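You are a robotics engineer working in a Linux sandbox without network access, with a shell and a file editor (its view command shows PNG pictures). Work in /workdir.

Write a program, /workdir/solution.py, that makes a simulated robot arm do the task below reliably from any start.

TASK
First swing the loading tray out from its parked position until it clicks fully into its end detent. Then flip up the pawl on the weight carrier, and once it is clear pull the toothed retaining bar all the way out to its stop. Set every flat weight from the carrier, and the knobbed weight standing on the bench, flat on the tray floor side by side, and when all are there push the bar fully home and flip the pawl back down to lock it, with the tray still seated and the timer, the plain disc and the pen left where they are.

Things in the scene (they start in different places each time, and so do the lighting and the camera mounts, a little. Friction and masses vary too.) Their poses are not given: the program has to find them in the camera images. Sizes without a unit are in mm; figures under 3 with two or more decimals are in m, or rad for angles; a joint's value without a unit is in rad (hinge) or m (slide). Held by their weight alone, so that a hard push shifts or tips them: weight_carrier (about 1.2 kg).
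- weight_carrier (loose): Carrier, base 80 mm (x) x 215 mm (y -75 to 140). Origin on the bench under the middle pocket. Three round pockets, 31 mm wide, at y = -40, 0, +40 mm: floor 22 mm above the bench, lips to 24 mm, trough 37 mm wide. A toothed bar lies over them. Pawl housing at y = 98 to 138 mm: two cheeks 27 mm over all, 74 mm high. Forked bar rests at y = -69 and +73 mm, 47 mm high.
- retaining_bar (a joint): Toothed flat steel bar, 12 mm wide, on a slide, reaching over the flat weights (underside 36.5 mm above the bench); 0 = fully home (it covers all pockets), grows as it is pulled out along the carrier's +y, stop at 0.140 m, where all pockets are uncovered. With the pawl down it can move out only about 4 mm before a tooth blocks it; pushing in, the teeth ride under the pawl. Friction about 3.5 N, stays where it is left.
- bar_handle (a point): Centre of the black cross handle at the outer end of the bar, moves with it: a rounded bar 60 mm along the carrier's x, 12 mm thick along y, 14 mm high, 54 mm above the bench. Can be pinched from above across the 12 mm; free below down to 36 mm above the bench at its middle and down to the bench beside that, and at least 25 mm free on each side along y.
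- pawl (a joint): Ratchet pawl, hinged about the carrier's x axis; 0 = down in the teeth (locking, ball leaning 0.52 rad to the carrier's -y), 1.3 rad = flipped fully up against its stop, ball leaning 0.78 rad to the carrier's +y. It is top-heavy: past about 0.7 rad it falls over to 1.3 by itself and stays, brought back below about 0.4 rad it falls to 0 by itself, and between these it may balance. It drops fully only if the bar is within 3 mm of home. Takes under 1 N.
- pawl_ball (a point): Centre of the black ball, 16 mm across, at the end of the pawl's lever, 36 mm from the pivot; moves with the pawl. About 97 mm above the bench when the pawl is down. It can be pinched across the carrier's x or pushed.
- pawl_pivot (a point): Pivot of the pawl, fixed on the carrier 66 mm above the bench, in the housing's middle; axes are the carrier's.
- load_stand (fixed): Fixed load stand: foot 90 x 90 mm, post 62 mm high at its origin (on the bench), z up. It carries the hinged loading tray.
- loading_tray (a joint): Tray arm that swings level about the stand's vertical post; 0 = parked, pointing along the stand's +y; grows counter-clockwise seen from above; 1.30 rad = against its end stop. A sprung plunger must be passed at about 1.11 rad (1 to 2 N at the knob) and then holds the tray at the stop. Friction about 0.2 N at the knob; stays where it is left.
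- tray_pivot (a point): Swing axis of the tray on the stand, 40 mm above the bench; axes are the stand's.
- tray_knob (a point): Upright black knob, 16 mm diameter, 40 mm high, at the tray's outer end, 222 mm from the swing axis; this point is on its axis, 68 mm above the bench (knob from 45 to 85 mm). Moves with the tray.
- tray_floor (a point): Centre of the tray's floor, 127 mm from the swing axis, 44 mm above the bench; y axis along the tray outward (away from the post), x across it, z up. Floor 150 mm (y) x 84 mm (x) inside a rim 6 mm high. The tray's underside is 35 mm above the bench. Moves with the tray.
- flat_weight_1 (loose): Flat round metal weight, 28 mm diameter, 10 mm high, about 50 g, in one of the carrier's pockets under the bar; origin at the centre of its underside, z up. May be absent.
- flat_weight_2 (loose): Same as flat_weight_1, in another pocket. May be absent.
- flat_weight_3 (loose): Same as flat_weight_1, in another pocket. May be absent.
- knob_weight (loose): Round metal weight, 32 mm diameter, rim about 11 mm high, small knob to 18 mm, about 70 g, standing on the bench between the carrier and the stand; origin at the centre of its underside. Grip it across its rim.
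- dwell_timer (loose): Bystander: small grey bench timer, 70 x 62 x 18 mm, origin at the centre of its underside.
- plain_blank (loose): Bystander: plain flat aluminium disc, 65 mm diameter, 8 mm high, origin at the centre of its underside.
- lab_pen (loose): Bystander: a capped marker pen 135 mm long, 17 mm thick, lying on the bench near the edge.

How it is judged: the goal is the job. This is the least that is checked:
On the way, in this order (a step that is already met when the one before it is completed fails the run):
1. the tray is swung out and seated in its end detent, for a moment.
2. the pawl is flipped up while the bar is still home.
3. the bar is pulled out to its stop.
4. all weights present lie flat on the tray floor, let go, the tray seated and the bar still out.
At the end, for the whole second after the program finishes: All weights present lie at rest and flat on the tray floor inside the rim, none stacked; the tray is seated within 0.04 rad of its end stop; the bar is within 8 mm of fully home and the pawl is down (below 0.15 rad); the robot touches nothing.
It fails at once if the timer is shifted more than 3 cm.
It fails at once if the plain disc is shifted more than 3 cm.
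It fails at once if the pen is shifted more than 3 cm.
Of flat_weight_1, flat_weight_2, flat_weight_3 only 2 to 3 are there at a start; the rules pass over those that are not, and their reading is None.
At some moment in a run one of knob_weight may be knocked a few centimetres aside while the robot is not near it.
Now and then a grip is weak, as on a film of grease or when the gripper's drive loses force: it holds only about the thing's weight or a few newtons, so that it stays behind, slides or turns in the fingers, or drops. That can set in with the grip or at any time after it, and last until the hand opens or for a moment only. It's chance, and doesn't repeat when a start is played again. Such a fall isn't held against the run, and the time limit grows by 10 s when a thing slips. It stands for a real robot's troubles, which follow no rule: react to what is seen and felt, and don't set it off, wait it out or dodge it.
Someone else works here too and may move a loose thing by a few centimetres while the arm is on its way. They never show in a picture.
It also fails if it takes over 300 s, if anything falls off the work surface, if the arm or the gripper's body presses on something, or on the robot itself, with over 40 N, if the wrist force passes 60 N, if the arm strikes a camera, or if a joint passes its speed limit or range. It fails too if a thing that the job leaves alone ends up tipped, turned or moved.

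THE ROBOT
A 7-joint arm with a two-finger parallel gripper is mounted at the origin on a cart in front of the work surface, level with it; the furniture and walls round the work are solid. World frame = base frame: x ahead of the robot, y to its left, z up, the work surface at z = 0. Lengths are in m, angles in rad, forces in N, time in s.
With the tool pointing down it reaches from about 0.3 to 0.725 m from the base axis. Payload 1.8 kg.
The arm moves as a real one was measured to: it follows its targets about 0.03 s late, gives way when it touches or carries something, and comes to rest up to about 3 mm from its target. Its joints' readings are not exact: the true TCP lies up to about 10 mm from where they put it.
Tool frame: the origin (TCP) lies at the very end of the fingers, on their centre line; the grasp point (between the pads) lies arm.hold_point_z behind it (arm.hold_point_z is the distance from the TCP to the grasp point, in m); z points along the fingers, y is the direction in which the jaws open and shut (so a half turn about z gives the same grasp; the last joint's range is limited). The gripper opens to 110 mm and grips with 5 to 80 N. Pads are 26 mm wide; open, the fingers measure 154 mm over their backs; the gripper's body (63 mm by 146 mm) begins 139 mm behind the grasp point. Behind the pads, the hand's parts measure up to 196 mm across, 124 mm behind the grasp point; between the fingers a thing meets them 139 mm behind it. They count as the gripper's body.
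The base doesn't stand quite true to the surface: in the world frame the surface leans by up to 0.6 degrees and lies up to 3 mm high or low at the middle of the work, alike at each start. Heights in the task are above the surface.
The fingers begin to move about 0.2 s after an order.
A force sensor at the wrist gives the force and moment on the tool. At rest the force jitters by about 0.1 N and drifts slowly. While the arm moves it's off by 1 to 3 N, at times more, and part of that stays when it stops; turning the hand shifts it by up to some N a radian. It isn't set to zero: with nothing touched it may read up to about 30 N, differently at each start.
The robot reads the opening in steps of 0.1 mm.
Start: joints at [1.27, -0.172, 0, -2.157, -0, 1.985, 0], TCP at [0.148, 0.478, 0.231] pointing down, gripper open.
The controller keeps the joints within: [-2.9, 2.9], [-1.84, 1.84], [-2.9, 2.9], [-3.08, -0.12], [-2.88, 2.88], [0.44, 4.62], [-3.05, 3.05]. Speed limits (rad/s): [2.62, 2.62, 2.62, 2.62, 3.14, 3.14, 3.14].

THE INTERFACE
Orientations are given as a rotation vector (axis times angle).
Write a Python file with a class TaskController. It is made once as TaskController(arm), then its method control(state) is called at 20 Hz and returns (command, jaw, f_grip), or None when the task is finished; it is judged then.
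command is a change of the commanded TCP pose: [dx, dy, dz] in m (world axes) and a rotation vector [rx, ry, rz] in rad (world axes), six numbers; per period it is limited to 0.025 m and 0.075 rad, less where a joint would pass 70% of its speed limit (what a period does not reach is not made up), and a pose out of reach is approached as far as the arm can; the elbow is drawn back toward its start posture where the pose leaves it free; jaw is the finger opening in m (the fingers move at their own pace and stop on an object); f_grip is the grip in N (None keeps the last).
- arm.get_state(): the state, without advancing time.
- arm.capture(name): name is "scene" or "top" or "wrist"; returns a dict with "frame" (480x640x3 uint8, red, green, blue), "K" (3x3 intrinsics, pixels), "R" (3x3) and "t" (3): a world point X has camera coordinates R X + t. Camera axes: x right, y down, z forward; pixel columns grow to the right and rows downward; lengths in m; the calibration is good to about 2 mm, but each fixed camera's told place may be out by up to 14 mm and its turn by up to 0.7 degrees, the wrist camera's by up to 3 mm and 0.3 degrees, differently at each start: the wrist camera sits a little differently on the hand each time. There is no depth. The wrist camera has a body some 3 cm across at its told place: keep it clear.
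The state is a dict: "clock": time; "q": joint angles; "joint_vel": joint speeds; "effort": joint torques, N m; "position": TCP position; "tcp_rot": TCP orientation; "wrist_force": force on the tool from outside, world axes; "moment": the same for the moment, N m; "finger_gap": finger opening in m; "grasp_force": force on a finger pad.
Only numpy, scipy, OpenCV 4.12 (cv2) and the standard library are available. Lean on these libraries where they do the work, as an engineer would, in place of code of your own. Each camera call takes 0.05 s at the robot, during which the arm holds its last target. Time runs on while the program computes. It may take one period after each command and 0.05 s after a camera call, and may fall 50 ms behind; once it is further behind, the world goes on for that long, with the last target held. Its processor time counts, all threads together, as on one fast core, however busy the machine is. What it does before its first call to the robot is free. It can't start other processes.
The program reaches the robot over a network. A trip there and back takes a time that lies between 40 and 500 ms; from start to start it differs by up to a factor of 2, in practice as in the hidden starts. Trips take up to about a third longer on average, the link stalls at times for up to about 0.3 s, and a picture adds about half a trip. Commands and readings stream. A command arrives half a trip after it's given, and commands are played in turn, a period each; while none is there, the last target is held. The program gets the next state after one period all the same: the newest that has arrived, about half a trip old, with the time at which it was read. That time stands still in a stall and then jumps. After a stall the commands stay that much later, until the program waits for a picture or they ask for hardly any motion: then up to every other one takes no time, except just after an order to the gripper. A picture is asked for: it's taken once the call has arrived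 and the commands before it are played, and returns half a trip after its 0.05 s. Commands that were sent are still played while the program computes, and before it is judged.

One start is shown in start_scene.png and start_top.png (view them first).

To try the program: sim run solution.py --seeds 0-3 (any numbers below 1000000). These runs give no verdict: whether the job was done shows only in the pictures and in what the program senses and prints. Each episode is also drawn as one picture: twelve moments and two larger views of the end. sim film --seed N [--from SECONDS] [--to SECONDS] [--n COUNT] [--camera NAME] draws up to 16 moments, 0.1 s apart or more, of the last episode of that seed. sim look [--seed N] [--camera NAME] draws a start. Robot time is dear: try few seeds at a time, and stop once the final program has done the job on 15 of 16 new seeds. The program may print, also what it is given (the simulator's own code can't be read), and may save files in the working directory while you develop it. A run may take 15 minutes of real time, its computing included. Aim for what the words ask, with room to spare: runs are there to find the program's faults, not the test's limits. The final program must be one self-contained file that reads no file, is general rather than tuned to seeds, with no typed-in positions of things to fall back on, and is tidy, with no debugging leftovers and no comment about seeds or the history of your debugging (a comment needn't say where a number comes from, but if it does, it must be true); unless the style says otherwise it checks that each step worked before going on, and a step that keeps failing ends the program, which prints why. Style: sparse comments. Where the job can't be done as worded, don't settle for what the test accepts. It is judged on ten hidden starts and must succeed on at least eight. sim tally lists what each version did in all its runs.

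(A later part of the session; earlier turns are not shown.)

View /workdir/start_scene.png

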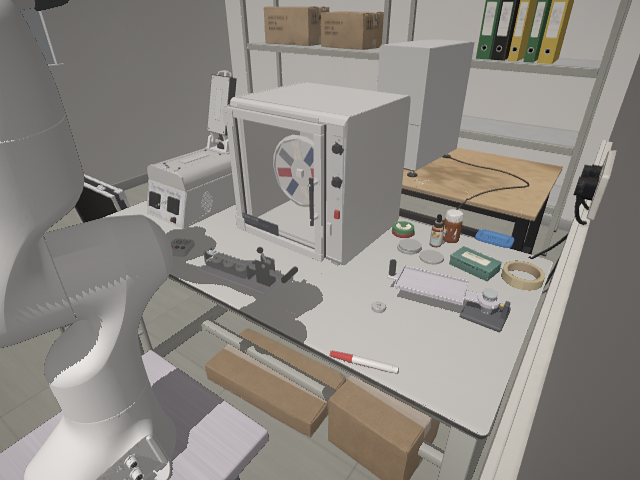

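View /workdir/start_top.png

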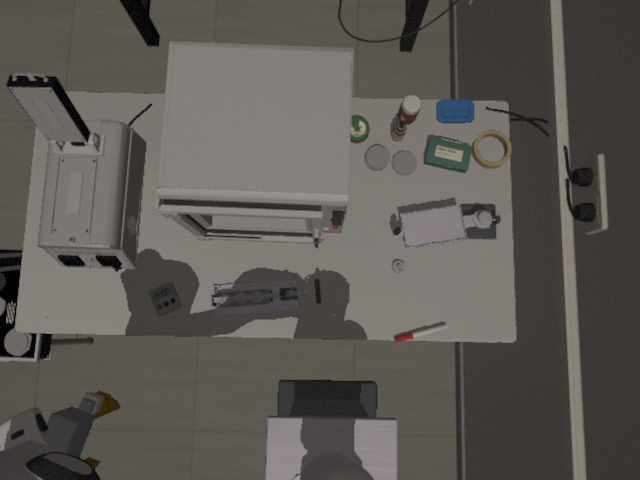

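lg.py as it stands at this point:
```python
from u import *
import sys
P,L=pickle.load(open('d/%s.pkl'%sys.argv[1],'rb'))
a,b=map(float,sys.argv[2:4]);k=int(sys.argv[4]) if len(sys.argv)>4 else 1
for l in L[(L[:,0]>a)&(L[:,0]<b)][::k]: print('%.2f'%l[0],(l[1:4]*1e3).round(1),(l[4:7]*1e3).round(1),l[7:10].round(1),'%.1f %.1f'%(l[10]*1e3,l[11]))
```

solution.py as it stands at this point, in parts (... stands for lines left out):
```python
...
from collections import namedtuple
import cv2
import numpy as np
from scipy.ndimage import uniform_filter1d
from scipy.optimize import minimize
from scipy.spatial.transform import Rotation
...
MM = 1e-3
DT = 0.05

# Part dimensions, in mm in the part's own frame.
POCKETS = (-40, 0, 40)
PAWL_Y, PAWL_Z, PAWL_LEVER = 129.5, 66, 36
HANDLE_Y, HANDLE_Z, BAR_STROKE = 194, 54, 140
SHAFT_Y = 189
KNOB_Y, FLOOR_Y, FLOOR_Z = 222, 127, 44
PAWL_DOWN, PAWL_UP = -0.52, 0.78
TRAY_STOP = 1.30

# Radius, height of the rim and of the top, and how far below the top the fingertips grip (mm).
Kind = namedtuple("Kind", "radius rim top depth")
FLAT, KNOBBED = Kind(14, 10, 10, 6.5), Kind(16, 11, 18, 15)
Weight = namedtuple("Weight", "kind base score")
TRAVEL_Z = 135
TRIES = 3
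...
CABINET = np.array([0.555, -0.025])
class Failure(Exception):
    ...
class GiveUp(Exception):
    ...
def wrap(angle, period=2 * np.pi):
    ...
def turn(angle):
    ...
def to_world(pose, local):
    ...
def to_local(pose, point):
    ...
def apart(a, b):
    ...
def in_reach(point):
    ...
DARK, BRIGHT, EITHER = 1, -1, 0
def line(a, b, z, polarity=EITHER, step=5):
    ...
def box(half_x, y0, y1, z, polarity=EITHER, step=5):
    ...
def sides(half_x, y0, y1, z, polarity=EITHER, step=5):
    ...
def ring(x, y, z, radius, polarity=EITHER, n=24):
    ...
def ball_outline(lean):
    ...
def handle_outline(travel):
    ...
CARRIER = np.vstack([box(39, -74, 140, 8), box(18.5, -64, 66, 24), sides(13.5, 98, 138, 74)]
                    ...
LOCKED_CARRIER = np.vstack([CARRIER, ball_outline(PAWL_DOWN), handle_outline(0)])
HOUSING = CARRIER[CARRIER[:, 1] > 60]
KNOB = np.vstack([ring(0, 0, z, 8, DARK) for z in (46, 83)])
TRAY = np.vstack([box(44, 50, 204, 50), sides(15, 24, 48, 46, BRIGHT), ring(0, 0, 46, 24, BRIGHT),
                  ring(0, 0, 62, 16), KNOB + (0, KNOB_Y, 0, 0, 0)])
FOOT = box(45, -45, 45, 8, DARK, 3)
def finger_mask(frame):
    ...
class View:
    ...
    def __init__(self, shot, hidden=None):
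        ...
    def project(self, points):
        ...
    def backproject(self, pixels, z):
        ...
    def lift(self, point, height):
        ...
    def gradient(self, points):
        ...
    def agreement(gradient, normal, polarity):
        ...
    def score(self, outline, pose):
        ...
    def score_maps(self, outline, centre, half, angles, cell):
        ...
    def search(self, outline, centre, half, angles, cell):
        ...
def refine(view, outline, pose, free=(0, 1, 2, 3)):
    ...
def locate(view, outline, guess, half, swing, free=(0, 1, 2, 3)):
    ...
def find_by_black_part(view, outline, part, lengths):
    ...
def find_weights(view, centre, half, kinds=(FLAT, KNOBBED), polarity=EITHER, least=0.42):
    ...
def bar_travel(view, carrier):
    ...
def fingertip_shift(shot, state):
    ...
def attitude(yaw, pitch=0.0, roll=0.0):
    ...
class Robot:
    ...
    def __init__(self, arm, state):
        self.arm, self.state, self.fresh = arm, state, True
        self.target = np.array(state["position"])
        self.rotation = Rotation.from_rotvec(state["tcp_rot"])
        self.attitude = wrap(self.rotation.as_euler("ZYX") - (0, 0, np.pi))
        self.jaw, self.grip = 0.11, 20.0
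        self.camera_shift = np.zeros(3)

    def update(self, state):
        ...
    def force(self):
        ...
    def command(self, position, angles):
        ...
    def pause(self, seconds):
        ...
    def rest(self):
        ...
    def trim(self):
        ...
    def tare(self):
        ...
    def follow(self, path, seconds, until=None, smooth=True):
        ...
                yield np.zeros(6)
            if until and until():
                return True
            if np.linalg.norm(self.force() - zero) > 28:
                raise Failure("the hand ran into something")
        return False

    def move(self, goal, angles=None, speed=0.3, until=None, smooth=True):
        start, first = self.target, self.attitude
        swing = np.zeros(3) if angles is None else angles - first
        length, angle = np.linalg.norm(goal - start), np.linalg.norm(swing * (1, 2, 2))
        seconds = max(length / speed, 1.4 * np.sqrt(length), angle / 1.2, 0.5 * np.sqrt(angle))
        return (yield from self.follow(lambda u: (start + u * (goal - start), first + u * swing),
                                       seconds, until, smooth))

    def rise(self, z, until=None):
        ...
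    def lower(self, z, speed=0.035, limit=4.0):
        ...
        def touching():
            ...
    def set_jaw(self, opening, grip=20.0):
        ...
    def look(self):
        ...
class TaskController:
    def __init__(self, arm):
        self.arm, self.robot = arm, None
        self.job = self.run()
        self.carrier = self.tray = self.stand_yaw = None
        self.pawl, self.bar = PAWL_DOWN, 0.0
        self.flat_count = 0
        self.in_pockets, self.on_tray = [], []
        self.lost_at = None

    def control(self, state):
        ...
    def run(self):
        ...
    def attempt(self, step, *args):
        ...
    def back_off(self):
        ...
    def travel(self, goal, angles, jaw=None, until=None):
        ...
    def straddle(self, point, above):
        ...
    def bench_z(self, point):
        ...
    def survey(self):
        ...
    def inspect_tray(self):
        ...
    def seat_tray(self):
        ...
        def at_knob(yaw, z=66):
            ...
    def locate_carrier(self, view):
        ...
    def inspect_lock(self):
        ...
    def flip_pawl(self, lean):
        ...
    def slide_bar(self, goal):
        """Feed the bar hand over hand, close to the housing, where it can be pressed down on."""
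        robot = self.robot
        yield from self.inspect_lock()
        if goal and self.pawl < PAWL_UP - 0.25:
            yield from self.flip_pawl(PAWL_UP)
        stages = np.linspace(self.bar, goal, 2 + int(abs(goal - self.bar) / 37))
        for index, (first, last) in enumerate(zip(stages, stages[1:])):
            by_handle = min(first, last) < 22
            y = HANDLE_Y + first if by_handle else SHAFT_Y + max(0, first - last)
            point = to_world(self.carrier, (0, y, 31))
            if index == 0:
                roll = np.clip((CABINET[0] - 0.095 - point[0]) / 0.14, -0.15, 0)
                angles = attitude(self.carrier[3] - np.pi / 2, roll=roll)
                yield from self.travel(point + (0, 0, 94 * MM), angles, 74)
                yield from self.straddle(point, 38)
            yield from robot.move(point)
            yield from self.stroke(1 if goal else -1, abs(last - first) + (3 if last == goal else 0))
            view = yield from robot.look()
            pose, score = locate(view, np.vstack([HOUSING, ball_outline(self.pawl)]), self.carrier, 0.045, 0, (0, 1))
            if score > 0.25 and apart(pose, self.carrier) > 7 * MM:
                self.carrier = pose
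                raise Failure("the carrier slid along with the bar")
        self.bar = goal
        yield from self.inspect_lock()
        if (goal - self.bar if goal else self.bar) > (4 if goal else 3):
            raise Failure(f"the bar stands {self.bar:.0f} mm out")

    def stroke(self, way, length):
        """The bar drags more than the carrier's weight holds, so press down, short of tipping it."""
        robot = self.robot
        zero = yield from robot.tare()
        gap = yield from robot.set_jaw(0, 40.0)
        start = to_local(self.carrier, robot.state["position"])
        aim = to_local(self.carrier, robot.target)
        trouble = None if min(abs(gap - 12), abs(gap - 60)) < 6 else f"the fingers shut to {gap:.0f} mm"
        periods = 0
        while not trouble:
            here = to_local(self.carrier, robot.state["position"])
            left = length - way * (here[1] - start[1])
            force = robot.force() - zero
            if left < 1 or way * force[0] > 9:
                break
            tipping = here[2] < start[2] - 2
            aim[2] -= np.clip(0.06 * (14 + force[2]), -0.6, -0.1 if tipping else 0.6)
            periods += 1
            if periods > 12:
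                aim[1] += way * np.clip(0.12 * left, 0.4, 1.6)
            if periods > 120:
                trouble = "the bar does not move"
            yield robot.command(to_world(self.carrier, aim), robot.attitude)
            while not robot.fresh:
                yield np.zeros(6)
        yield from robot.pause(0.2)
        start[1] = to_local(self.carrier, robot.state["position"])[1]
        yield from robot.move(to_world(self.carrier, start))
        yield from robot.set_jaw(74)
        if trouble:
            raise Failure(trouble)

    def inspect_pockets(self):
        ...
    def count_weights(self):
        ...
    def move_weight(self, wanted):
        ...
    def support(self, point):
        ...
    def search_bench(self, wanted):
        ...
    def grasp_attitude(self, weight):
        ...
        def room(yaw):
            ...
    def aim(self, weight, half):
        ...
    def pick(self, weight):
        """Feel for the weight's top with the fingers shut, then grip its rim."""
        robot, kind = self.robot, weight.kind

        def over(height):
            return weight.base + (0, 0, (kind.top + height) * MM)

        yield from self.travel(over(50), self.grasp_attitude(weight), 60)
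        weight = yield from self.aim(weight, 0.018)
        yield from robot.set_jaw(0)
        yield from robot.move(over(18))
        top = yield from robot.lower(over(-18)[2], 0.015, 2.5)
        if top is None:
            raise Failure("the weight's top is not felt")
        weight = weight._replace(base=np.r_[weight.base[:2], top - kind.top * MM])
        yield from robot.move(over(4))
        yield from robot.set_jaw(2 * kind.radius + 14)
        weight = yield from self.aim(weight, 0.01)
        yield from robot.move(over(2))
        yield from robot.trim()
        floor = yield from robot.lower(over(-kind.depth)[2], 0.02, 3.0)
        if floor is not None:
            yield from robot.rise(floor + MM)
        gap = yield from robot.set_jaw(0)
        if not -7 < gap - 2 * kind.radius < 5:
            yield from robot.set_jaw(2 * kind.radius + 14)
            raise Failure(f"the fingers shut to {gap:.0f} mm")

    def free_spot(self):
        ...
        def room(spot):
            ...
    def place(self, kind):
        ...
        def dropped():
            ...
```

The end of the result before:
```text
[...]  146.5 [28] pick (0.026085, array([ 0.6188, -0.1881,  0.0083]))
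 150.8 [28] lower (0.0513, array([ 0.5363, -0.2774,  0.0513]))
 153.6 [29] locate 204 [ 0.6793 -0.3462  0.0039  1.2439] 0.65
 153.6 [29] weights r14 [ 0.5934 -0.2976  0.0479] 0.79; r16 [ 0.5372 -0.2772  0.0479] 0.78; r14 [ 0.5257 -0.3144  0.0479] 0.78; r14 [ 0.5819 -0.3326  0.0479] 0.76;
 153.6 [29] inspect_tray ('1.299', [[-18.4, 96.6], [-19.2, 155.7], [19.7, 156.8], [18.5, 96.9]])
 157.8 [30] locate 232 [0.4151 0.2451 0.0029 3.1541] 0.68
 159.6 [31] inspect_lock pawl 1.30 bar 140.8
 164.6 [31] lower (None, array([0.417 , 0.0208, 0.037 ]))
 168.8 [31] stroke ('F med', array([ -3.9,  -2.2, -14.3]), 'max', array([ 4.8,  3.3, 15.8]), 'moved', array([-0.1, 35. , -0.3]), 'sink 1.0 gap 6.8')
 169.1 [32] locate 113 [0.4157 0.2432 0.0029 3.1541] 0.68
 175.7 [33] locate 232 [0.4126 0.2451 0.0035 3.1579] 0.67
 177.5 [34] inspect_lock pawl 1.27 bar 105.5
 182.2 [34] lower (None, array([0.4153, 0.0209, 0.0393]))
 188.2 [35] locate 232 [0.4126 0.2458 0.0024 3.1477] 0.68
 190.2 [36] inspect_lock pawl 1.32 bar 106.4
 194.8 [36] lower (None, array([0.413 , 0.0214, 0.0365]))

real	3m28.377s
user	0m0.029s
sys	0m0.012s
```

```bash
cd /workdir; python3 - <<'E'
s=open('solution.py').read()
s=s.replace("grip=20.0","grip=12.0").replace("0.11, 20.0","0.11, 12.0").replace("set_jaw(0, 40.0)","set_jaw(0, 35.0)")
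s=s.replace("min(abs(gap - 12), abs(gap - 60)) < 6","3 < gap < 16 or 48 < gap < 64").replace("if not -7 < gap","if not -9 < gap")
s=s.replace('''            tipping = here[2] < start[2] - 2
            aim[2] -= np.clip(0.06 * (14 + force[2]), -0.6, -0.1 if tipping else 0.6)
''','''            press = min(14, 900 / (here[1] - BASE_END))
            tipping = here[2] < start[2] - 2
            aim[2] -= np.clip(0.06 * (press + force[2]), -0.6, -0.1 if tipping else 0.6)
            aim[0] -= 0.03 * (force[1] - robot.attitude[2] * force[2])
''').replace("SHAFT_Y = 189","BASE_END, SHAFT_Y = 140, 189")
s=s.replace("abs(goal - self.bar) / 37","abs(goal - self.bar) / self.stride").replace("        self.flat_count = 0\n","        self.stride = 37\n        self.flat_count = 0\n").replace('''                self.carrier = pose
                raise''','''                self.carrier, self.stride = pose, 22
                raise''').replace("speed=0.3,","speed=0.37,")
open('solution.py','w').write(s)
E
cat > go.sh <<'E'
cat solution.py dbg_tail.py $2 > dbg.py; sim run dbg.py --seeds $1 | tee last.out
E
cat > sum.sh <<'E'
for n in $(awk '$1=="log"{print $2}' last.out); do echo == $n; grep -E "$1" d/$n.txt | sed 's/array//g; s/  */ /g'; done
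E
time sh go.sh 3-6; sh sum.sh 'inspect|stroke|pick|lower \(0'
```

```text
seed 3: ran (190.99 s, 11.01 s of it while the program computed)
  peaks (forces smoothed over 0.04 s; joint_speed as a share of its limit): {'wrist_N': 15.52, 'joint_speed': 0.48}; upsets: ['knob_weight was moved 25 mm at 6.3 s', 'knob_weight knocked at 37.7 s']
  printed:
    174 s, flip_pawl: the pawl stands at 1.27 rad
    181 s, flip_pawl: the pawl stands at 1.30 rad
    189 s, flip_pawl: the pawl stands at 1.27 rad
    Stopped: flip_pawl: the pawl stands at 1.27 rad (3 tries)
    log r6959
seed 4: ran (93.55 s, 6.43 s of it while the program computed)
  peaks (forces smoothed over 0.04 s; joint_speed as a share of its limit): {'wrist_N': 18.26, 'joint_speed': 0.46}
  printed:
    62 s, slide_bar: the carrier slid along with the bar
    77 s, slide_bar: the carrier slid along with the bar
    91 s, slide_bar: the carrier slid along with the bar
    Stopped: slide_bar: the carrier slid along with the bar (3 tries)
    log r6960
seed 5: ran (211.28 s, 11.43 s of it while the program computed)
  peaks (forces smoothed over 0.04 s; joint_speed as a share of its limit): {'wrist_N': 16.98, 'joint_speed': 0.47}; upsets: ['knob_weight knocked at 22.1 s']
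  printed:
    193 s, flip_pawl: the pawl stands at 1.32 rad
    201 s, flip_pawl: the pawl stands at 1.30 rad
    209 s, flip_pawl: the pawl stands at 1.27 rad
    Stopped: flip_pawl: the pawl stands at 1.27 rad (3 tries)
    log r6972
seed 6: ran (222.87 s, 10.63 s of it while the program computed)
  peaks (forces smoothed over 0.04 s; joint_speed as a share of its limit): {'wrist_N': 17.01, 'joint_speed': 0.54}; upsets: ['knob_weight knocked at 20.3 s']
  printed:
    80 s, move_weight: the weight slipped out of the fingers
    206 s, flip_pawl: the pawl stands at 1.30 rad
    213 s, flip_pawl: the pawl stands at 1.30 rad
    221 s, flip_pawl: the pawl stands at 1.30 rad
    Stopped: flip_pawl: the pawl stands at 1.30 rad (3 tries)
    log r6962
seed 3 drawn, picture: /workdir/pics/film_13_3.png
seed 4 drawn, picture: /workdir/pics/film_13_4.png
seed 5 drawn, picture: /workdir/pics/film_13_5.png
seed 6 drawn, picture: /workdir/pics/film_13_6.png
4 run
== r6959
 8.8 [2] inspect_tray ('0.143', [])
 24.8 [3] inspect_tray ('1.298', [])
 28.6 [4] inspect_lock pawl -0.03 bar -0.6
 35.7 [5] inspect_lock pawl 1.27 bar -1.0
 36.7 [6] inspect_lock pawl 1.30 bar -0.6
 46.2 [6] stroke ('F med', ([ 3.4, -1.1, -11.4]), 'max', ([ 4.1, 3.6, 14.6]), 'moved', ([ 2.9, -35.5, -0.2]), 'sink 1.3 gap 57.2')
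 51.5 [7] stroke ('F med', ([ 3.6, -0.9, -11.6]), 'max', ([ 4.3, 2.6, 14.5]), 'moved', ([ 2.8, -34.7, -0.4]), 'sink 1.1 gap 9.3')
 56.9 [8] stroke ('F med', ([ 3.7, -0.9, -11.7]), 'max', ([ 5. , 2.9, 14.3]), 'moved', ([ 2.9, -34.7, -0.3]), 'sink 1.2 gap 9.3')
 62.6 [9] stroke ('F med', ([ 4. , -0.5, -11.1]), 'max', ([ 6.2, 2.7, 14.2]), 'moved', ([ 2.8, -38. , -0.3]), 'sink 1.9 gap 9.4')
 68.7 [12] inspect_lock pawl 1.30 bar 141.9
 76.5 [15] lower (0.0408, ([0.4136, 0.1979, 0.0408]))
 79.6 [16] pick (0.024534000000000004, ([0.4139, 0.1991, 0.0342]))
 86.4 [16] lower (0.0494, ([ 0.5571, -0.3442, 0.0494]))
 89.5 [17] inspect_tray ('1.299', [[-18.9, 97.7]])
 98.4 [19] lower (0.0415, ([0.4064, 0.2774, 0.0413]))
 101.9 [20] pick (0.022701000000000002, ([0.408 , 0.2792, 0.0351]))
 108.3 [20] lower (0.053, ([ 0.5682, -0.3074, 0.0529]))
 111.1 [21] inspect_tray ('1.298', [[18.6, 96.8], [-19.0, 97.9]])
 119.1 [23] lower (0.023, ([ 0.466 , -0.1483, 0.0226]))
 123.1 [24] pick (0.027213, ([ 0.4675, -0.1504, 0.0078]))
 127.7 [24] lower (0.053, ([ 0.5001, -0.326 , 0.053 ]))
 130.4 [25] inspect_tray ('1.298', [[18.8, 97.0], [-16.9, 156.4], [-18.9, 97.9]])
 136.2 [27] inspect_lock pawl 1.27 bar 141.8
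 145.7 [27] stroke ('F med', ([ -4. , -1.6, -13.5]), 'max', ([ 4.7, 3. , 14.4]), 'moved', ([-1.8, 35.8, 0.1]), 'sink 0.5 gap 7.3')
 151.3 [28] stroke ('F med', ([ -4. , -1.5, -14. ]), 'max', ([ 5.4, 2.5, 15. ]), 'moved', ([-2.6, 35.5, 0. ]), 'sink 0.6 gap 6.6')
 156.4 [29] stroke ('F med', ([ -4.3, -1.8, -13.5]), 'max', ([ 5.5, 3.2, 15.4]), 'moved', ([-2.7, 35.9, -0. ]), 'sink 0.7 gap 6.6')
 162.0 [30] stroke ('F med', ([ -4.8, -1.6, -13.1]), 'max', ([ 7.4, 3.1, 14.9]), 'moved', ([-2.1, 37.7, 0.1]), 'sink 0.9 gap 54.3')
 166.0 [32] inspect_lock pawl 1.30 bar -0.8
 167.0 [33] inspect_lock pawl 1.30 bar -0.6
 173.9 [34] inspect_lock pawl 1.27 bar -0.8
 175.4 [35] inspect_lock pawl 1.27 bar -0.9
 181.4 [36] inspect_lock pawl 1.30 bar -0.8
 182.9 [37] inspect_lock pawl 1.30 bar -0.6
 188.8 [38] inspect_lock pawl 1.27 bar -1.0
== r6960
 8.4 [2] inspect_tray ('0.101', [])
 24.0 [3] inspect_tray ('1.303', [])
 27.9 [4] inspect_lock pawl -0.03 bar -0.9
 34.8 [5] inspect_lock pawl 1.30 bar -0.6
 35.6 [6] inspect_lock pawl 1.27 bar -0.9
 45.7 [6] stroke ('F med', ([ 3.8, -1.9, -12.1]), 'max', ([ 4.8, 3.7, 17. ]), 'moved', ([ 0.4, -36.4, -0.3]), 'sink 1.3 gap 57.2')
 51.0 [7] stroke ('F med', ([ 4. , -0.8, -12.2]), 'max', ([ 5. , 2.6, 16. ]), 'moved', ([ 0.6, -34.1, -0.6]), 'sink 0.9 gap 9.3')
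 56.2 [8] stroke ('F med', ([ 4. , -1.1, -12.1]), 'max', ([ 4.7, 3. , 15.6]), 'moved', ([ 0.5, -34.2, -0.5]), 'sink 0.9 gap 9.3')
 61.5 [9] stroke ('F med', ([ 4.8, -0.7, -11.7]), 'max', ([ 6.2, 3.4, 15.7]), 'moved', ([ 0.2, -37.3, -0.6]), 'sink 1.2 gap 9.4')
 67.8 [12] inspect_lock pawl 1.27 bar 141.5
 76.2 [12] stroke ('F med', ([ 6. , -1. , -13.9]), 'max', ([ 6.3, 1.3, 14.2]), 'moved', ([ 0.5, -4. , -0.4]), 'sink 0.5 gap 9.4')
 82.5 [15] inspect_lock pawl 1.30 bar 141.6
 90.7 [15] stroke ('F med', ([ 5.8, -0.9, -13.8]), 'max', ([ 6.2, 1.2, 14.3]), 'moved', ([ 0.5, -3.9, -0.4]), 'sink 0.5 gap 9.4')
== r6972
 8.4 [2] inspect_tray ('0.033', [])
 24.4 [3] inspect_tray ('1.300', [])
 28.5 [4] inspect_lock pawl -0.03 bar -0.5
 35.7 [5] inspect_lock pawl 1.30 bar -0.1
 36.6 [6] inspect_lock pawl 1.32 bar 0.4
 46.0 [6] stroke ('F med', ([ 3.7, -0.7, -11.2]), 'max', ([ 4.3, 3. , 15.4]), 'moved', ([ 1.3, -34.3, -0.4]), 'sink 0.9 gap 57.2')
 51.3 [7] stroke ('F med', ([ 3.4, -0.8, -12.6]), 'max', ([ 4.6, 3. , 16. ]), 'moved', ([ 1.2, -34.1, -0.6]), 'sink 0.8 gap 9.3')
 56.6 [8] stroke ('F med', ([ 3.8, -1.2, -13.2]), 'max', ([ 4.9, 2.5, 15.6]), 'moved', ([ 1.2, -34.4, -0.5]), 'sink 0.9 gap 9.3')
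 62.0 [9] stroke ('F med', ([ 3.8, -0.9, -12.6]), 'max', ([ 4.8, 3.7, 17. ]), 'moved', ([ 1. , -36.8, -0.5]), 'sink 1.1 gap 9.4')
 68.1 [12] inspect_lock pawl 1.30 bar 141.6
 75.7 [15] lower (0.0413, ([0.4361, 0.2272, 0.0413]))
 79.2 [16] pick (0.024393, ([0.4371, 0.2288, 0.0351]))
 85.6 [16] lower (0.0533, ([ 0.5564, -0.3448, 0.0533]))
 88.2 [17] inspect_tray ('1.298', [[-19.5, 96.8]])
 96.8 [19] lower (0.0418, ([0.4355, 0.2658, 0.0418]))
 100.5 [20] pick (0.024534000000000004, ([0.4356, 0.269 , 0.0354]))
 107.5 [20] lower (0.0533, ([ 0.5682, -0.3084, 0.0532]))
 110.5 [21] inspect_tray ('1.297', [[-20.9, 96.5], [18.2, 97.1]])
 119.1 [23] lower (0.0423, ([0.4332, 0.3059, 0.0423]))
 122.6 [24] pick (0.024534000000000004, ([0.4336, 0.3094, 0.0359]))
 128.9 [24] lower (0.0529, ([ 0.4994, -0.3244, 0.0529]))
 131.7 [25] inspect_tray ('1.296', [[-19.7, 96.7], [-19.2, 157.9], [18.5, 97.0]])
 139.3 [27] lower (0.0246, ([ 0.6279, -0.1917, 0.0244]))
 143.1 [28] pick (0.028482000000000004, ([ 0.6297, -0.1912, 0.0096]))
 147.5 [28] lower (0.0524, ([ 0.5119, -0.2887, 0.0523]))
 150.3 [29] inspect_tray ('1.298', [[-20.3, 96.5], [-18.9, 157.9], [18.5, 96.9], [20.0, 157.1]])
 156.2 [31] inspect_lock pawl 1.30 bar 141.5
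 165.6 [31] stroke ('F med', ([ -3.7, -1.3, -13.7]), 'max', ([ 4.5, 1.9, 14.3]), 'moved', ([-1.2, 35.6, 0.2]), 'sink 0.2 gap 9.4')
 170.9 [32] stroke ('F med', ([ -3.6, -1.3, -13.6]), 'max', ([ 4.9, 2.4, 13.9]), 'moved', ([-1.5, 35.6, 0.2]), 'sink 0.3 gap 9.3')
 176.2 [33] stroke ('F med', ([ -4. , -1.4, -13.7]), 'max', ([ 4.8, 2.1, 14.7]), 'moved', ([-1.5, 35.4, 0.2]), 'sink 0.3 gap 9.3')
 181.6 [34] stroke ('F med', ([ -4.2, -0.7, -13.4]), 'max', ([ 6. , 2.1, 14.8]), 'moved', ([-1. , 38.8, 0.2]), 'sink 0.4 gap 57.2')
 185.6 [36] inspect_lock pawl 1.32 bar 0.0
 186.6 [37] inspect_lock pawl 1.27 bar -0.8
 193.0 [38] inspect_lock pawl 1.32 bar 0.5
 194.6 [39] inspect_lock pawl 1.30 bar -0.2
 200.8 [40] inspect_lock pawl 1.30 bar 0.0
 202.3 [41] inspect_lock pawl 1.30 bar -0.2
 209.2 [42] inspect_lock pawl 1.27 bar -0.8
== r6962
 7.4 [2] inspect_tray ('0.187', [])
 23.3 [3] inspect_tray ('1.300', [])
 27.5 [4] inspect_lock pawl -0.03 bar -0.5
 34.9 [5] inspect_lock pawl 1.27 bar -0.6
 35.8 [6] inspect_lock pawl 1.30 bar -0.4
 45.4 [6] stroke ('F med', ([ 4. , -1.3, -12.9]), 'max', ([ 5. , 4. , 15.6]), 'moved', ([ 1.9, -36.4, -0.4]), 'sink 1.2 gap 57.2')
 50.8 [7] stroke ('F med', ([ 3.7, -1.1, -12.6]), 'max', ([ 4.5, 3.5, 15.1]), 'moved', ([ 1.6, -34.2, -0.6]), 'sink 0.9 gap 9.3')
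 56.2 [8] stroke ('F med', ([ 3.3, -1.6, -12.3]), 'max', ([ 4.2, 3.9, 15.9]), 'moved', ([ 1.5, -34.5, -0.5]), 'sink 1.0 gap 9.3')
 61.9 [9] stroke ('F med', ([ 4.4, -0.9, -11.7]), 'max', ([ 6.9, 3.4, 16. ]), 'moved', ([ 1.7, -37.5, -0.4]), 'sink 1.3 gap 9.4')
 68.1 [12] inspect_lock pawl 1.30 bar 141.5
 76.2 [15] lower (0.0409, ([0.4282, 0.203 , 0.0409]))
 79.8 [16] pick (0.024675000000000002, ([0.4298, 0.2032, 0.0344]))
 87.2 [18] lower (0.0406, ([0.4277, 0.203 , 0.0405]))
 90.3 [19] pick (0.022842, ([0.4285, 0.2034, 0.0341]))
 96.9 [19] lower (0.0529, ([ 0.5969, -0.3386, 0.0529]))
 99.7 [20] inspect_tray ('1.300', [[-18.3, 98.0]])
 108.8 [22] lower (0.0411, ([0.4258, 0.2427, 0.041 ]))
 112.2 [23] pick (0.022842, ([0.4277, 0.2434, 0.0346]))
 118.5 [23] lower (0.0532, ([ 0.6078, -0.3018, 0.0531]))
 121.3 [24] inspect_tray ('1.300', [[-18.3, 98.0], [19.0, 97.0]])
 129.9 [26] lower (0.0416, ([0.4243, 0.2818, 0.0416]))
 133.4 [27] pick (0.022842, ([0.4253, 0.2838, 0.0352]))
 140.8 [27] lower (0.0493, ([ 0.5403, -0.3223, 0.0493]))
 143.9 [28] inspect_tray ('1.301', [[-17.9, 98.0], [19.4, 97.1], [-17.3, 157.3]])
 151.4 [30] lower (0.0229, ([ 0.5233, -0.1039, 0.0226]))
 155.2 [31] pick (0.027354000000000003, ([ 0.5264, -0.1051, 0.0082]))
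 159.8 [31] lower (0.0514, ([ 0.5506, -0.2859, 0.0513]))
 162.7 [32] inspect_tray ('1.302', [[-17.9, 98.1], [20.7, 157.2], [19.3, 97.0], [-17.2, 157.2]])
 168.6 [34] inspect_lock pawl 1.27 bar 141.2
 178.3 [34] stroke ('F med', ([ -4.3, -2.2, -14. ]), 'max', ([ 5.7, 3.2, 16.5]), 'moved', ([-1.6, 39. , 0.2]), 'sink 1.4 gap 7.3')
 183.7 [35] stroke ('F med', ([ -3.5, -1.6, -13.7]), 'max', ([ 4.1, 2.6, 14.4]), 'moved', ([-2. , 34.7, 0.4]), 'sink 0.6 gap 6.6')
 189.2 [36] stroke ('F med', ([ -4. , -1.3, -13.8]), 'max', ([ 4.7, 2. , 14.2]), 'moved', ([-1.9, 34.7, 0.4]), 'sink 0.7 gap 6.6')
 194.7 [37] stroke ('F med', ([ -5.6, -0.7, -12.9]), 'max', ([ 8.1, 2.3, 14.1]), 'moved', ([-1.4, 37.7, 0.2]), 'sink 0.7 gap 54.3')
 198.8 [39] inspect_lock pawl 1.27 bar -0.6
 200.3 [40] inspect_lock pawl 1.27 bar -0.8
 206.1 [41] inspect_lock pawl 1.30 bar -0.5
 207.4 [42] inspect_lock pawl 1.30 bar -0.1
 213.4 [43] inspect_lock pawl 1.30 bar -0.5
 214.7 [44] inspect_lock pawl 1.27 bar -0.9
 220.7 [45] inspect_lock pawl 1.30 bar -0.5

real	3m59.090s
user	0m0.042s
sys	0m0.009s
```

```bash
cd /workdir; python3 lg.py r6959 168.5 172 2; grep -E "locate" d/r6960.txt; python3 lg.py r6960 58 61.6 3;  python3 lg.py r6962 175 178.4 3; python3 lg.py r6959 84.5 87.5 2; python3 lg.py r6959 107.5 109 2; grep -h weights d/r6959.txt d/r6972.txt d/r6962.txt | sed 's/\[[^]]*\.[^]]*\]//g' | awk 'NF>3' | cut -c8- | paste - - -
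```

```text
168.53 [422.3 102.7 117. ] [421.5 101.8 118.3] [ 3.2  1.1 -0.3] 56.0 0.0
168.63 [422.  102.6 117.4] [421.5 101.8 118.3] [ 3.2  1.7 -0.1] 56.0 0.0
168.73 [421.8 102.4 117.3] [421.5 101.8 118.3] [ 3.2  1.4 -0.2] 56.0 0.0
168.83 [421.8 102.4 117.3] [421.5 101.8 118.3] [ 2.9  1.7 -0. ] 56.0 0.0
168.93 [421.9 102.  117.7] [421.5 101.8 118.3] [ 2.9  1.7 -0.2] 56.0 0.0
169.03 [421.8 101.7 118.1] [421.5 101.8 118.3] [3.1 1.7 0. ] 56.0 0.0
169.13 [421.7 101.9 118.1] [421.5 101.8 118.3] [ 3.   1.6 -0.1] 56.0 0.0
169.23 [421.7 102.  118.1] [421.5 101.8 118.3] [3.1 1.4 0. ] 56.0 0.0
169.33 [421.7 101.9 118.1] [421.5 101.8 118.3] [3.1 1.4 0.1] 56.0 0.0
169.43 [421.8 101.8 118.1] [421.5 101.8 118.3] [3.2 1.4 0.1] 56.0 0.0
169.53 [421.7 101.9 118.1] [421.5 101.8 115. ] [3.  1.5 0.1] 56.0 0.0
169.63 [421.4 101.8 117.8] [421.5 101.8 111.7] [ 3.5  1.4 -0.5] 56.0 0.0
169.73 [419.9 101.4 115.4] [421.5 101.8 108.3] [2.5 0.8 0.3] 56.0 0.0
169.83 [420.  101.5 111.2] [421.5 101.8 105. ] [2.3 1.2 0.2] 56.0 0.0
169.93 [420.3 101.5 107.2] [421.5 101.8 101.7] [ 2.3  2.1 -0.1] 56.0 0.0
170.03 [420.4 101.5 104.3] [421.5 101.8  98.3] [ 2.9  0.9 -0.1] 56.0 0.0
170.14 [420.3 101.5 101. ] [421.5 101.8  95. ] [ 2.8  1.8 -0. ] 56.0 0.0
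170.15 [420.3 101.5 100.8] [421.5 101.8  93.3] [3.  2.  0.3] 56.0 0.0
170.33 [420.4 101.5  96.3] [421.5 101.8  93.3] [3.5 1.8 0.7] 56.0 0.0
170.43 [420.5 101.6  96. ] [421.5 101.8  93.3] [ 3.   1.2 -0.7] 56.0 0.0
170.54 [420.3 101.5  94.1] [421.5 101.8  93.3] [2.2 1.4 0.3] 56.0 0.0
170.63 [420.4 101.5  93.6] [421.5 101.8  93.3] [ 2.9  1.4 -0.4] 56.0 0.0
170.73 [420.5 101.6  93.6] [421.5 101.8  93.3] [ 3.4  1.6 -0.1] 56.0 0.0
170.83 [420.5 101.6  93.6] [421.3 103.5  93.3] [ 3.4  1.6 -0.3] 56.0 0.0
170.93 [420.5 101.6  93.6] [421.  106.8  93.3] [ 3.2  1.6 -0.1] 56.0 0.0
171.03 [420.5 101.6  93.6] [420.7 110.2  93.3] [ 3.4  1.5 -0.4] 56.0 0.0
171.13 [420.2 102.7  93.7] [420.3 113.6  93.3] [3.5 1.9 0.1] 56.0 0.0
171.24 [419.6 106.9  93.9] [420.  117.   93.3] [2.8 1.4 0.1] 56.0 0.0
171.34 [419.1 110.7  94.1] [419.6 120.3  93.3] [ 2.7  1.8 -0.5] 56.0 0.1
171.43 [419.2 112.5  94.2] [419.3 123.7  93.3] [ 2.2  4.4 -2.1] 56.0 1.5
171.54 [419.3 113.5  94.5] [419.1 125.4  93.3] [ 2.1  6.1 -2.9] 56.0 2.1
171.63 [419.7 116.3  95.2] [419.1 125.4  93.3] [ 2.5  6.5 -3.9] 56.1 2.1
171.73 [419.8 120.5  95.4] [419.1 125.4  93.3] [ 2.9  5.6 -3.1] 56.0 2.0
171.84 [419.2 122.8  95. ] [419.1 125.4  93.3] [ 3.3  4.1 -2.3] 56.0 1.6
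171.93 [419.2 122.6  94.8] [419.1 125.4  94.6] [ 3.6  4.2 -2. ] 56.0 1.4
   8.4 [2] locate 204 [ 0.6787 -0.3564  0.0008  0.0674] 0.70
  24.0 [3] locate 204 [ 0.6788 -0.358   0.0001  1.2691] 0.68
  27.9 [4] locate 232 [0.4424 0.2575 0.0024 3.1532] 0.72
  34.8 [5] locate 232 [0.4422 0.2578 0.0024 3.1514] 0.69
  35.6 [6] locate 232 [0.4423 0.2576 0.0025 3.1506] 0.70
  46.0 [7] locate 113 [0.4425 0.2545 0.0025 3.1506] 0.64
  51.3 [8] locate 113 [0.4425 0.2543 0.0025 3.1506] 0.68
  56.5 [9] locate 113 [0.4419 0.2539 0.0025 3.1506] 0.69
  61.8 [10] locate 113 [0.442  0.2504 0.0025 3.1506] 0.71
  65.9 [11] locate 232 [0.4407 0.2534 0.0026 3.1539] 0.73
  76.5 [13] locate 113 [0.4419 0.2456 0.0026 3.1539] 0.72
  80.6 [14] locate 232 [0.441  0.2489 0.0021 3.1544] 0.74
  91.0 [16] locate 113 [0.4423 0.2412 0.0021 3.1544] 0.69
58.03 [443.8  69.1  33.5] [444.   68.6  33.5] [-1.1 -6.7  2.4] 9.4 33.5
58.17 [443.6  69.   33.5] [444.   68.6  32.3] [-1.4 -5.5  2.3] 9.4 35.0
58.33 [443.6  69.   33.4] [444.   68.6  30.5] [-1.7 -5.6 -1.2] 9.4 35.0
58.48 [443.5  69.   33.3] [443.9  68.6  29.1] [-1.9 -6.9 -5.2] 9.4 35.0
58.63 [443.5  69.   33.2] [443.7  68.6  28.3] [-2.  -7.5 -8.1] 9.4 35.0
58.77 [443.5  69.   33.2] [443.6  65.4  27.8] [-2.  -8.  -9.6] 9.4 35.0
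58.93 [444.   68.3  33.2] [443.4  60.6  27.4] [ 2.7 -8.4 -9.8] 9.4 35.0
59.08 [444.4  64.1  33. ] [443.1  55.8  27.4] [  2.3  -9.  -12.4] 9.4 35.0
59.23 [444.6  58.8  33. ] [442.9  51.   27.6] [  2.3  -8.7 -11.4] 9.4 35.0
59.38 [444.7  54.1  32.9] [442.7  46.2  27.5] [  2.7  -8.6 -11.2] 9.4 35.0
59.53 [444.8  49.3  32.7] [442.5  41.4  27.5] [  3.4  -7.2 -11.1] 9.4 35.0
59.68 [444.9  44.5  32.6] [442.5  36.6  27.6] [  2.7  -6.  -10.8] 9.4 35.0
59.83 [445.   39.7  32.5] [442.5  32.8  27.7] [  1.8  -6.7 -10.2] 9.4 35.0
59.98 [445.1  35.9  32.4] [442.4  30.6  27.8] [ 1.9 -6.1 -9.4] 9.4 35.0
60.12 [445.1  34.2  32.4] [442.4  29.2  27.9] [ 4.  -6.  -8.8] 9.4 35.0
60.28 [445.   33.9  32.3] [442.3  28.   28. ] [ 4.3 -6.2 -8.7] 9.4 35.0
60.43 [444.9  33.1  32.2] [442.3  26.8  28. ] [ 4.5 -6.4 -8.8] 9.4 35.0
60.58 [445.   31.6  32.3] [442.2  26.   28.1] [ 4.1 -6.3 -8.6] 9.4 35.0
60.73 [445.   30.8  32.4] [442.2  26.   28.1] [ 4.1 -6.  -8.5] 9.4 35.0
60.88 [445.   30.8  32.4] [443.7  30.   32.7] [ 3.8 -6.  -8. ] 9.4 35.0
61.03 [444.8  31.2  33.1] [444.   30.8  33.5] [-1.9 -4.7  2.9] 9.9 11.3
61.18 [444.7  31.2  33.1] [444.   30.8  33.5] [-2.1 -4.9  2.3] 9.9 12.0
61.33 [443.9  31.5  32.9] [444.   30.8  33.5] [-1.4 -6.1  2.6] 39.1 0.0
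61.48 [443.8  31.7  32.9] [444.   30.8  33.5] [-1.6 -5.9  2.1] 72.1 0.0
175.01 [439.   20.5  37.8] [439.2  21.1  35.4] [ 8.4 -4.1 -0.2] 7.3 35.0
175.17 [439.   20.5  37.8] [439.1  21.1  33.6] [ 8.3 -4.2  0. ] 7.3 35.0
175.31 [438.9  20.5  37.7] [439.1  21.1  31.8] [ 8.1 -3.5 -1.1] 7.3 35.0
175.46 [438.9  20.5  37.5] [439.   22.7  30.6] [ 8.4 -4.9 -5.5] 7.3 35.0
175.62 [439.3  20.5  37.3] [438.6  27.5  30.1] [ 8.1 -5.7 -9.4] 7.3 35.0
175.76 [439.8  20.3  36.7] [438.2  32.3  30. ] [  7.7  -5.7 -11.1] 7.3 35.0
175.91 [440.   20.9  36.2] [437.8  37.1  30.2] [  3.7  -5.5 -12.7] 7.3 35.0
176.07 [440.1  25.7  36.3] [437.4  41.8  30.4] [  4.3  -5.8 -13.7] 7.3 35.0
176.22 [439.8  30.6  36.3] [437.   46.6  30.9] [  3.9  -6.3 -14.9] 7.3 35.0
176.37 [439.5  35.2  36.3] [436.6  51.4  31.3] [  3.1  -6.2 -16.1] 7.3 35.0
176.51 [439.3  39.7  36.6] [436.1  56.2  31.8] [  3.6  -5.9 -16.9] 7.3 35.0
176.67 [439.2  44.9  37.1] [435.7  60.6  32.2] [  4.5  -6.2 -16.2] 7.3 35.0
176.82 [438.9  49.6  37.2] [435.3  63.4  32.4] [  4.7  -6.6 -15.7] 7.3 35.0
176.96 [438.5  54.1  37.4] [435.1  64.8  32.4] [  3.6  -5.9 -14.1] 7.3 35.0
177.12 [438.2  58.4  37.5] [435.1  64.8  32.4] [  4.3  -4.5 -12.4] 7.3 35.0
177.27 [438.   60.3  37.5] [436.1  62.3  35.1] [  4.4  -4.3 -12.1] 7.3 35.0
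177.41 [437.9  61.   37.5] [437.1  59.7  37.8] [  4.6  -3.6 -11.4] 7.3 35.0
177.57 [438.   61.1  37.6] [437.1  59.7  37.8] [  4.7  -4.2 -10.9] 7.3 35.0
177.72 [438.1  60.8  38.1] [437.1  59.7  37.8] [ 9.9 -3.2 -0.5] 7.3 35.0
177.86 [437.8  60.7  38.1] [437.1  59.7  37.8] [ 9.6 -3.6 -1. ] 9.7 12.0
178.02 [437.3  59.9  37.9] [437.1  59.7  37.8] [ 8.2 -3.9 -0.9] 35.7 0.0
178.17 [437.3  59.3  37.9] [437.1  59.7  37.8] [ 8.4 -4.1 -0.4] 71.8 0.0
178.32 [437.2  59.7  37.9] [437.1  59.7  37.8] [ 8.3 -3.8 -0.8] 73.9 0.0
84.53 [ 558.  -345.1   64.3] [ 557.4 -344.6   64. ] [0.8 2.7 0.3] 22.7 12.0
84.62 [ 558.  -344.9   64.1] [ 557.4 -344.6   64. ] [0.8 2.7 0.3] 22.7 12.0
84.72 [ 557.9 -344.8   64. ] [ 557.4 -344.6   64. ] [0.6 2.7 0.2] 22.7 12.0
84.83 [ 557.8 -344.8   64. ] [ 557.4 -344.6   64. ] [0.6 2.8 0. ] 22.7 12.0
84.92 [ 557.6 -344.5   63.9] [ 557.4 -344.6   63.3] [ 1.   2.6 -0. ] 22.7 12.0
85.03 [ 557.6 -344.4   63.9] [ 557.4 -344.6   61.8] [0.9 2.5 0. ] 22.7 12.0
85.12 [ 557.5 -344.5   63.9] [ 557.4 -344.6   60.3] [0.8 2.4 0.1] 22.7 12.0
85.22 [ 557.5 -344.5   63.9] [ 557.4 -344.6   58.8] [ 0.6  2.4 -0.2] 22.7 12.0
85.33 [ 557.1 -344.1   63.3] [ 557.4 -344.6   57.3] [ 1.   2.4 -0.1] 22.7 12.0
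85.42 [ 556.7 -343.8   62.2] [ 557.4 -344.6   55.9] [1.1 2.3 0.4] 22.7 12.0
85.53 [ 556.5 -343.7   60.8] [ 557.4 -344.6   54.4] [ 0.9  2.3 -0.2] 22.7 12.0
85.62 [ 556.5 -343.8   59.2] [ 557.4 -344.6   52.9] [ 0.6  2.1 -0.2] 22.7 12.0
85.72 [ 556.6 -343.8   57.7] [ 557.4 -344.6   51.4] [0.6 2.4 0.9] 22.7 12.0
85.83 [ 556.6 -343.8   56.2] [ 557.4 -344.6   49.9] [1.2 2.5 0.6] 22.7 12.0
85.92 [ 556.6 -343.8   54.8] [ 557.4 -344.6   48.4] [0.8 2.  0.3] 22.7 12.0
86.03 [ 556.6 -343.8   53.3] [ 557.4 -344.6   46.9] [1.2 2.1 0.1] 22.7 12.0
86.12 [ 556.6 -343.8   52.4] [ 557.4 -344.6   45.5] [ 1.   2.  -1.4] 23.0 12.0
86.22 [ 556.5 -343.9   51.7] [ 557.4 -344.6   44. ] [ 1.2  2.1 -1.8] 23.1 12.0
86.33 [ 556.5 -343.9   49.8] [ 557.4 -344.6   42.5] [ 0.8  1.8 -2.4] 23.5 12.9
86.42 [ 557.1 -344.2   49.4] [ 557.4 -344.6   49.4] [ 1.2  2.7 -3.6] 23.5 13.7
86.42 [ 557.1 -344.2   49.4] [ 557.4 -344.6   49.4] [ 1.2  2.7 -3.6] 23.5 13.7
86.62 [ 557.3 -344.3   48.8] [ 557.4 -344.6   49.4] [ 0.9  1.9 -7.7] 23.5 15.2
86.72 [ 557.8 -344.6   48.5] [ 557.4 -344.6   49.4] [ 0.9  1.6 -8.7] 23.5 16.1
86.83 [ 558.2 -344.9   50.5] [ 557.4 -344.6   49.4] [ 1.3  3.  -0.3] 23.5 12.0
86.92 [ 557.3 -344.2   50.2] [ 557.4 -344.6   49.4] [0.6 2.  0.2] 23.5 12.1
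87.03 [ 557.1 -344.2   50. ] [ 557.4 -344.6   49.4] [ 1.1  2.1 -1. ] 32.1 0.4
87.12 [ 557.  -344.3   49.9] [ 557.4 -344.6   49.4] [ 0.8  1.9 -1.2] 35.5 0.5
87.22 [ 557.  -344.3   49.9] [ 557.4 -344.6   53.9] [ 1.   2.  -1.5] 36.0 0.5
87.33 [ 557.  -344.3   49.9] [ 557.4 -344.6   63.1] [ 0.9  1.9 -1.3] 36.0 0.6
87.42 [ 557.  -344.3   49.9] [ 557.4 -344.6   70.8] [ 0.9  2.  -1.3] 36.0 0.6
107.53 [ 568.3 -307.4   62.5] [ 569.  -308.3   59.1] [0.9 2.8 0. ] 22.7 12.0
107.62 [ 568.  -307.3   61.2] [ 569.  -308.3   57.7] [ 1.1  2.4 -0.1] 22.7 12.0
107.72 [ 568.  -307.2   59.6] [ 569.  -308.3   56.2] [1.  2.5 0.2] 22.7 12.0
107.83 [ 568.1 -307.3   57.9] [ 569.  -308.3   54.7] [0.6 2.5 0.4] 22.7 12.0
107.93 [ 568.1 -307.3   56.4] [ 569.  -308.3   53.2] [0.1 3.  0.2] 22.7 12.0
108.03 [ 568.1 -307.3   55.1] [ 569.  -308.3   51.7] [0.7 2.9 0.3] 22.7 12.0
108.12 [ 568.  -307.3   53.6] [ 569.  -308.3   50.2] [ 1.3  2.8 -0.2] 22.7 12.0
108.22 [ 568.1 -307.3   53. ] [ 569.  -308.3   53. ] [ 0.6  2.2 -3.2] 22.8 12.0
108.33 [ 568.2 -307.4   52.9] [ 569.  -308.3   53. ] [ 1.   1.7 -4. ] 22.8 12.0
108.42 [ 568.5 -307.6   53.3] [ 569.  -308.3   53. ] [ 0.8  2.8 -0.3] 22.7 12.0
108.53 [ 568.4 -307.5   53.3] [ 569.  -308.3   53. ] [ 0.7  2.6 -0.2] 22.7 12.0
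108.62 [ 568.4 -307.5   53.2] [ 569.  -308.3   53. ] [ 0.8  2.7 -0.3] 32.4 0.0
108.72 [ 568.4 -307.5   53.1] [ 569.  -308.3   53. ] [ 0.8  2.8 -0.3] 35.5 0.0
108.83 [ 568.3 -307.5   53.1] [ 569.  -308.3   54.4] [ 0.9  2.9 -0.4] 36.0 0.0
108.92 [ 568.4 -307.5   53.1] [ 569.  -308.3   62.3] [ 1.   2.4 -0.1] 36.0 0.0
[13] weights r14  0.79;	[13] weights r14  0.89;	[14] weights r14  0.79;
[14] weights r14  0.88;	[15] weights r14  0.86;	[16] weights r14  0.84;
[17] weights r14  0.77;	[18] weights r14  0.80;	[19] weights r14  0.85;
[20] weights r14  0.83;	[21] weights r14  0.76; r14  0.46;	[22] weights r16  0.76; r16  0.59;
[22] weights r16  0.73; r16  0.61;	[22] weights r16  0.75; r16  0.57;	[22] weights r14  0.76; r14  0.59;
[23] weights r16  0.58;	[24] weights r16  0.63;	[25] weights r14  0.76; r16  0.75; r14  0.46;
[13] weights r14  0.83;	[13] weights r14  0.88;	[13] weights r14  0.58;
[14] weights r14  0.83;	[14] weights r14  0.89;	[14] weights r14  0.64;
[15] weights r14  0.75;	[16] weights r14  0.70;	[17] weights r14  0.63;
[18] weights r14  0.83;	[18] weights r14  0.88;	[19] weights r14  0.89;
[20] weights r14  0.76;	[21] weights r14  0.77; r14  0.63;	[22] weights r14  0.84;
[23] weights r14  0.89;	[24] weights r14  0.77;	[25] weights r14  0.78; r14  0.67; r14  0.63;
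[26] weights r16  0.80;	[26] weights r16  0.78;	[26] weights r16  0.78;
[26] weights r14  0.80; r14  0.79;	[27] weights r16  0.71;	[28] weights r16  0.69;
[29] weights r16  0.83; r14  0.78; r14  0.68; r14  0.64;	[13] weights r14  0.83;	[13] weights r14  0.71;
[13] weights r14  0.90;	[14] weights r14  0.85;	[14] weights r14  0.59;
[14] weights r14  0.90;	[15] weights r14  0.81;	[16] weights r14  0.82;
[17] weights r14  0.84;	[17] weights r14  0.63;	[17] weights r14  0.90;
[18] weights r14  0.85;	[19] weights r14  0.84;	[20] weights r14  0.73;
[21] weights r14  0.85;	[21] weights r14  0.62;	[22] weights r14  0.83;
[23] weights r14  0.84;	[24] weights r14  0.80; r14  0.72;	[25] weights r14  0.86;
[26] weights r14  0.82;	[27] weights r14  0.85;	[28] weights r14  0.81; r14  0.80; r14  0.72;
[29] weights r16  0.79; r16  0.77;	[29] weights r14  0.80; r16  0.76;	[29] weights r14  0.84; r16  0.76;
[29] weights r14  0.79; r14  0.77;	[30] weights r16  0.76;	[31] weights r16  0.76;
[32] weights r14  0.82; r14  0.80; r16  0.75; r14  0.72;
```

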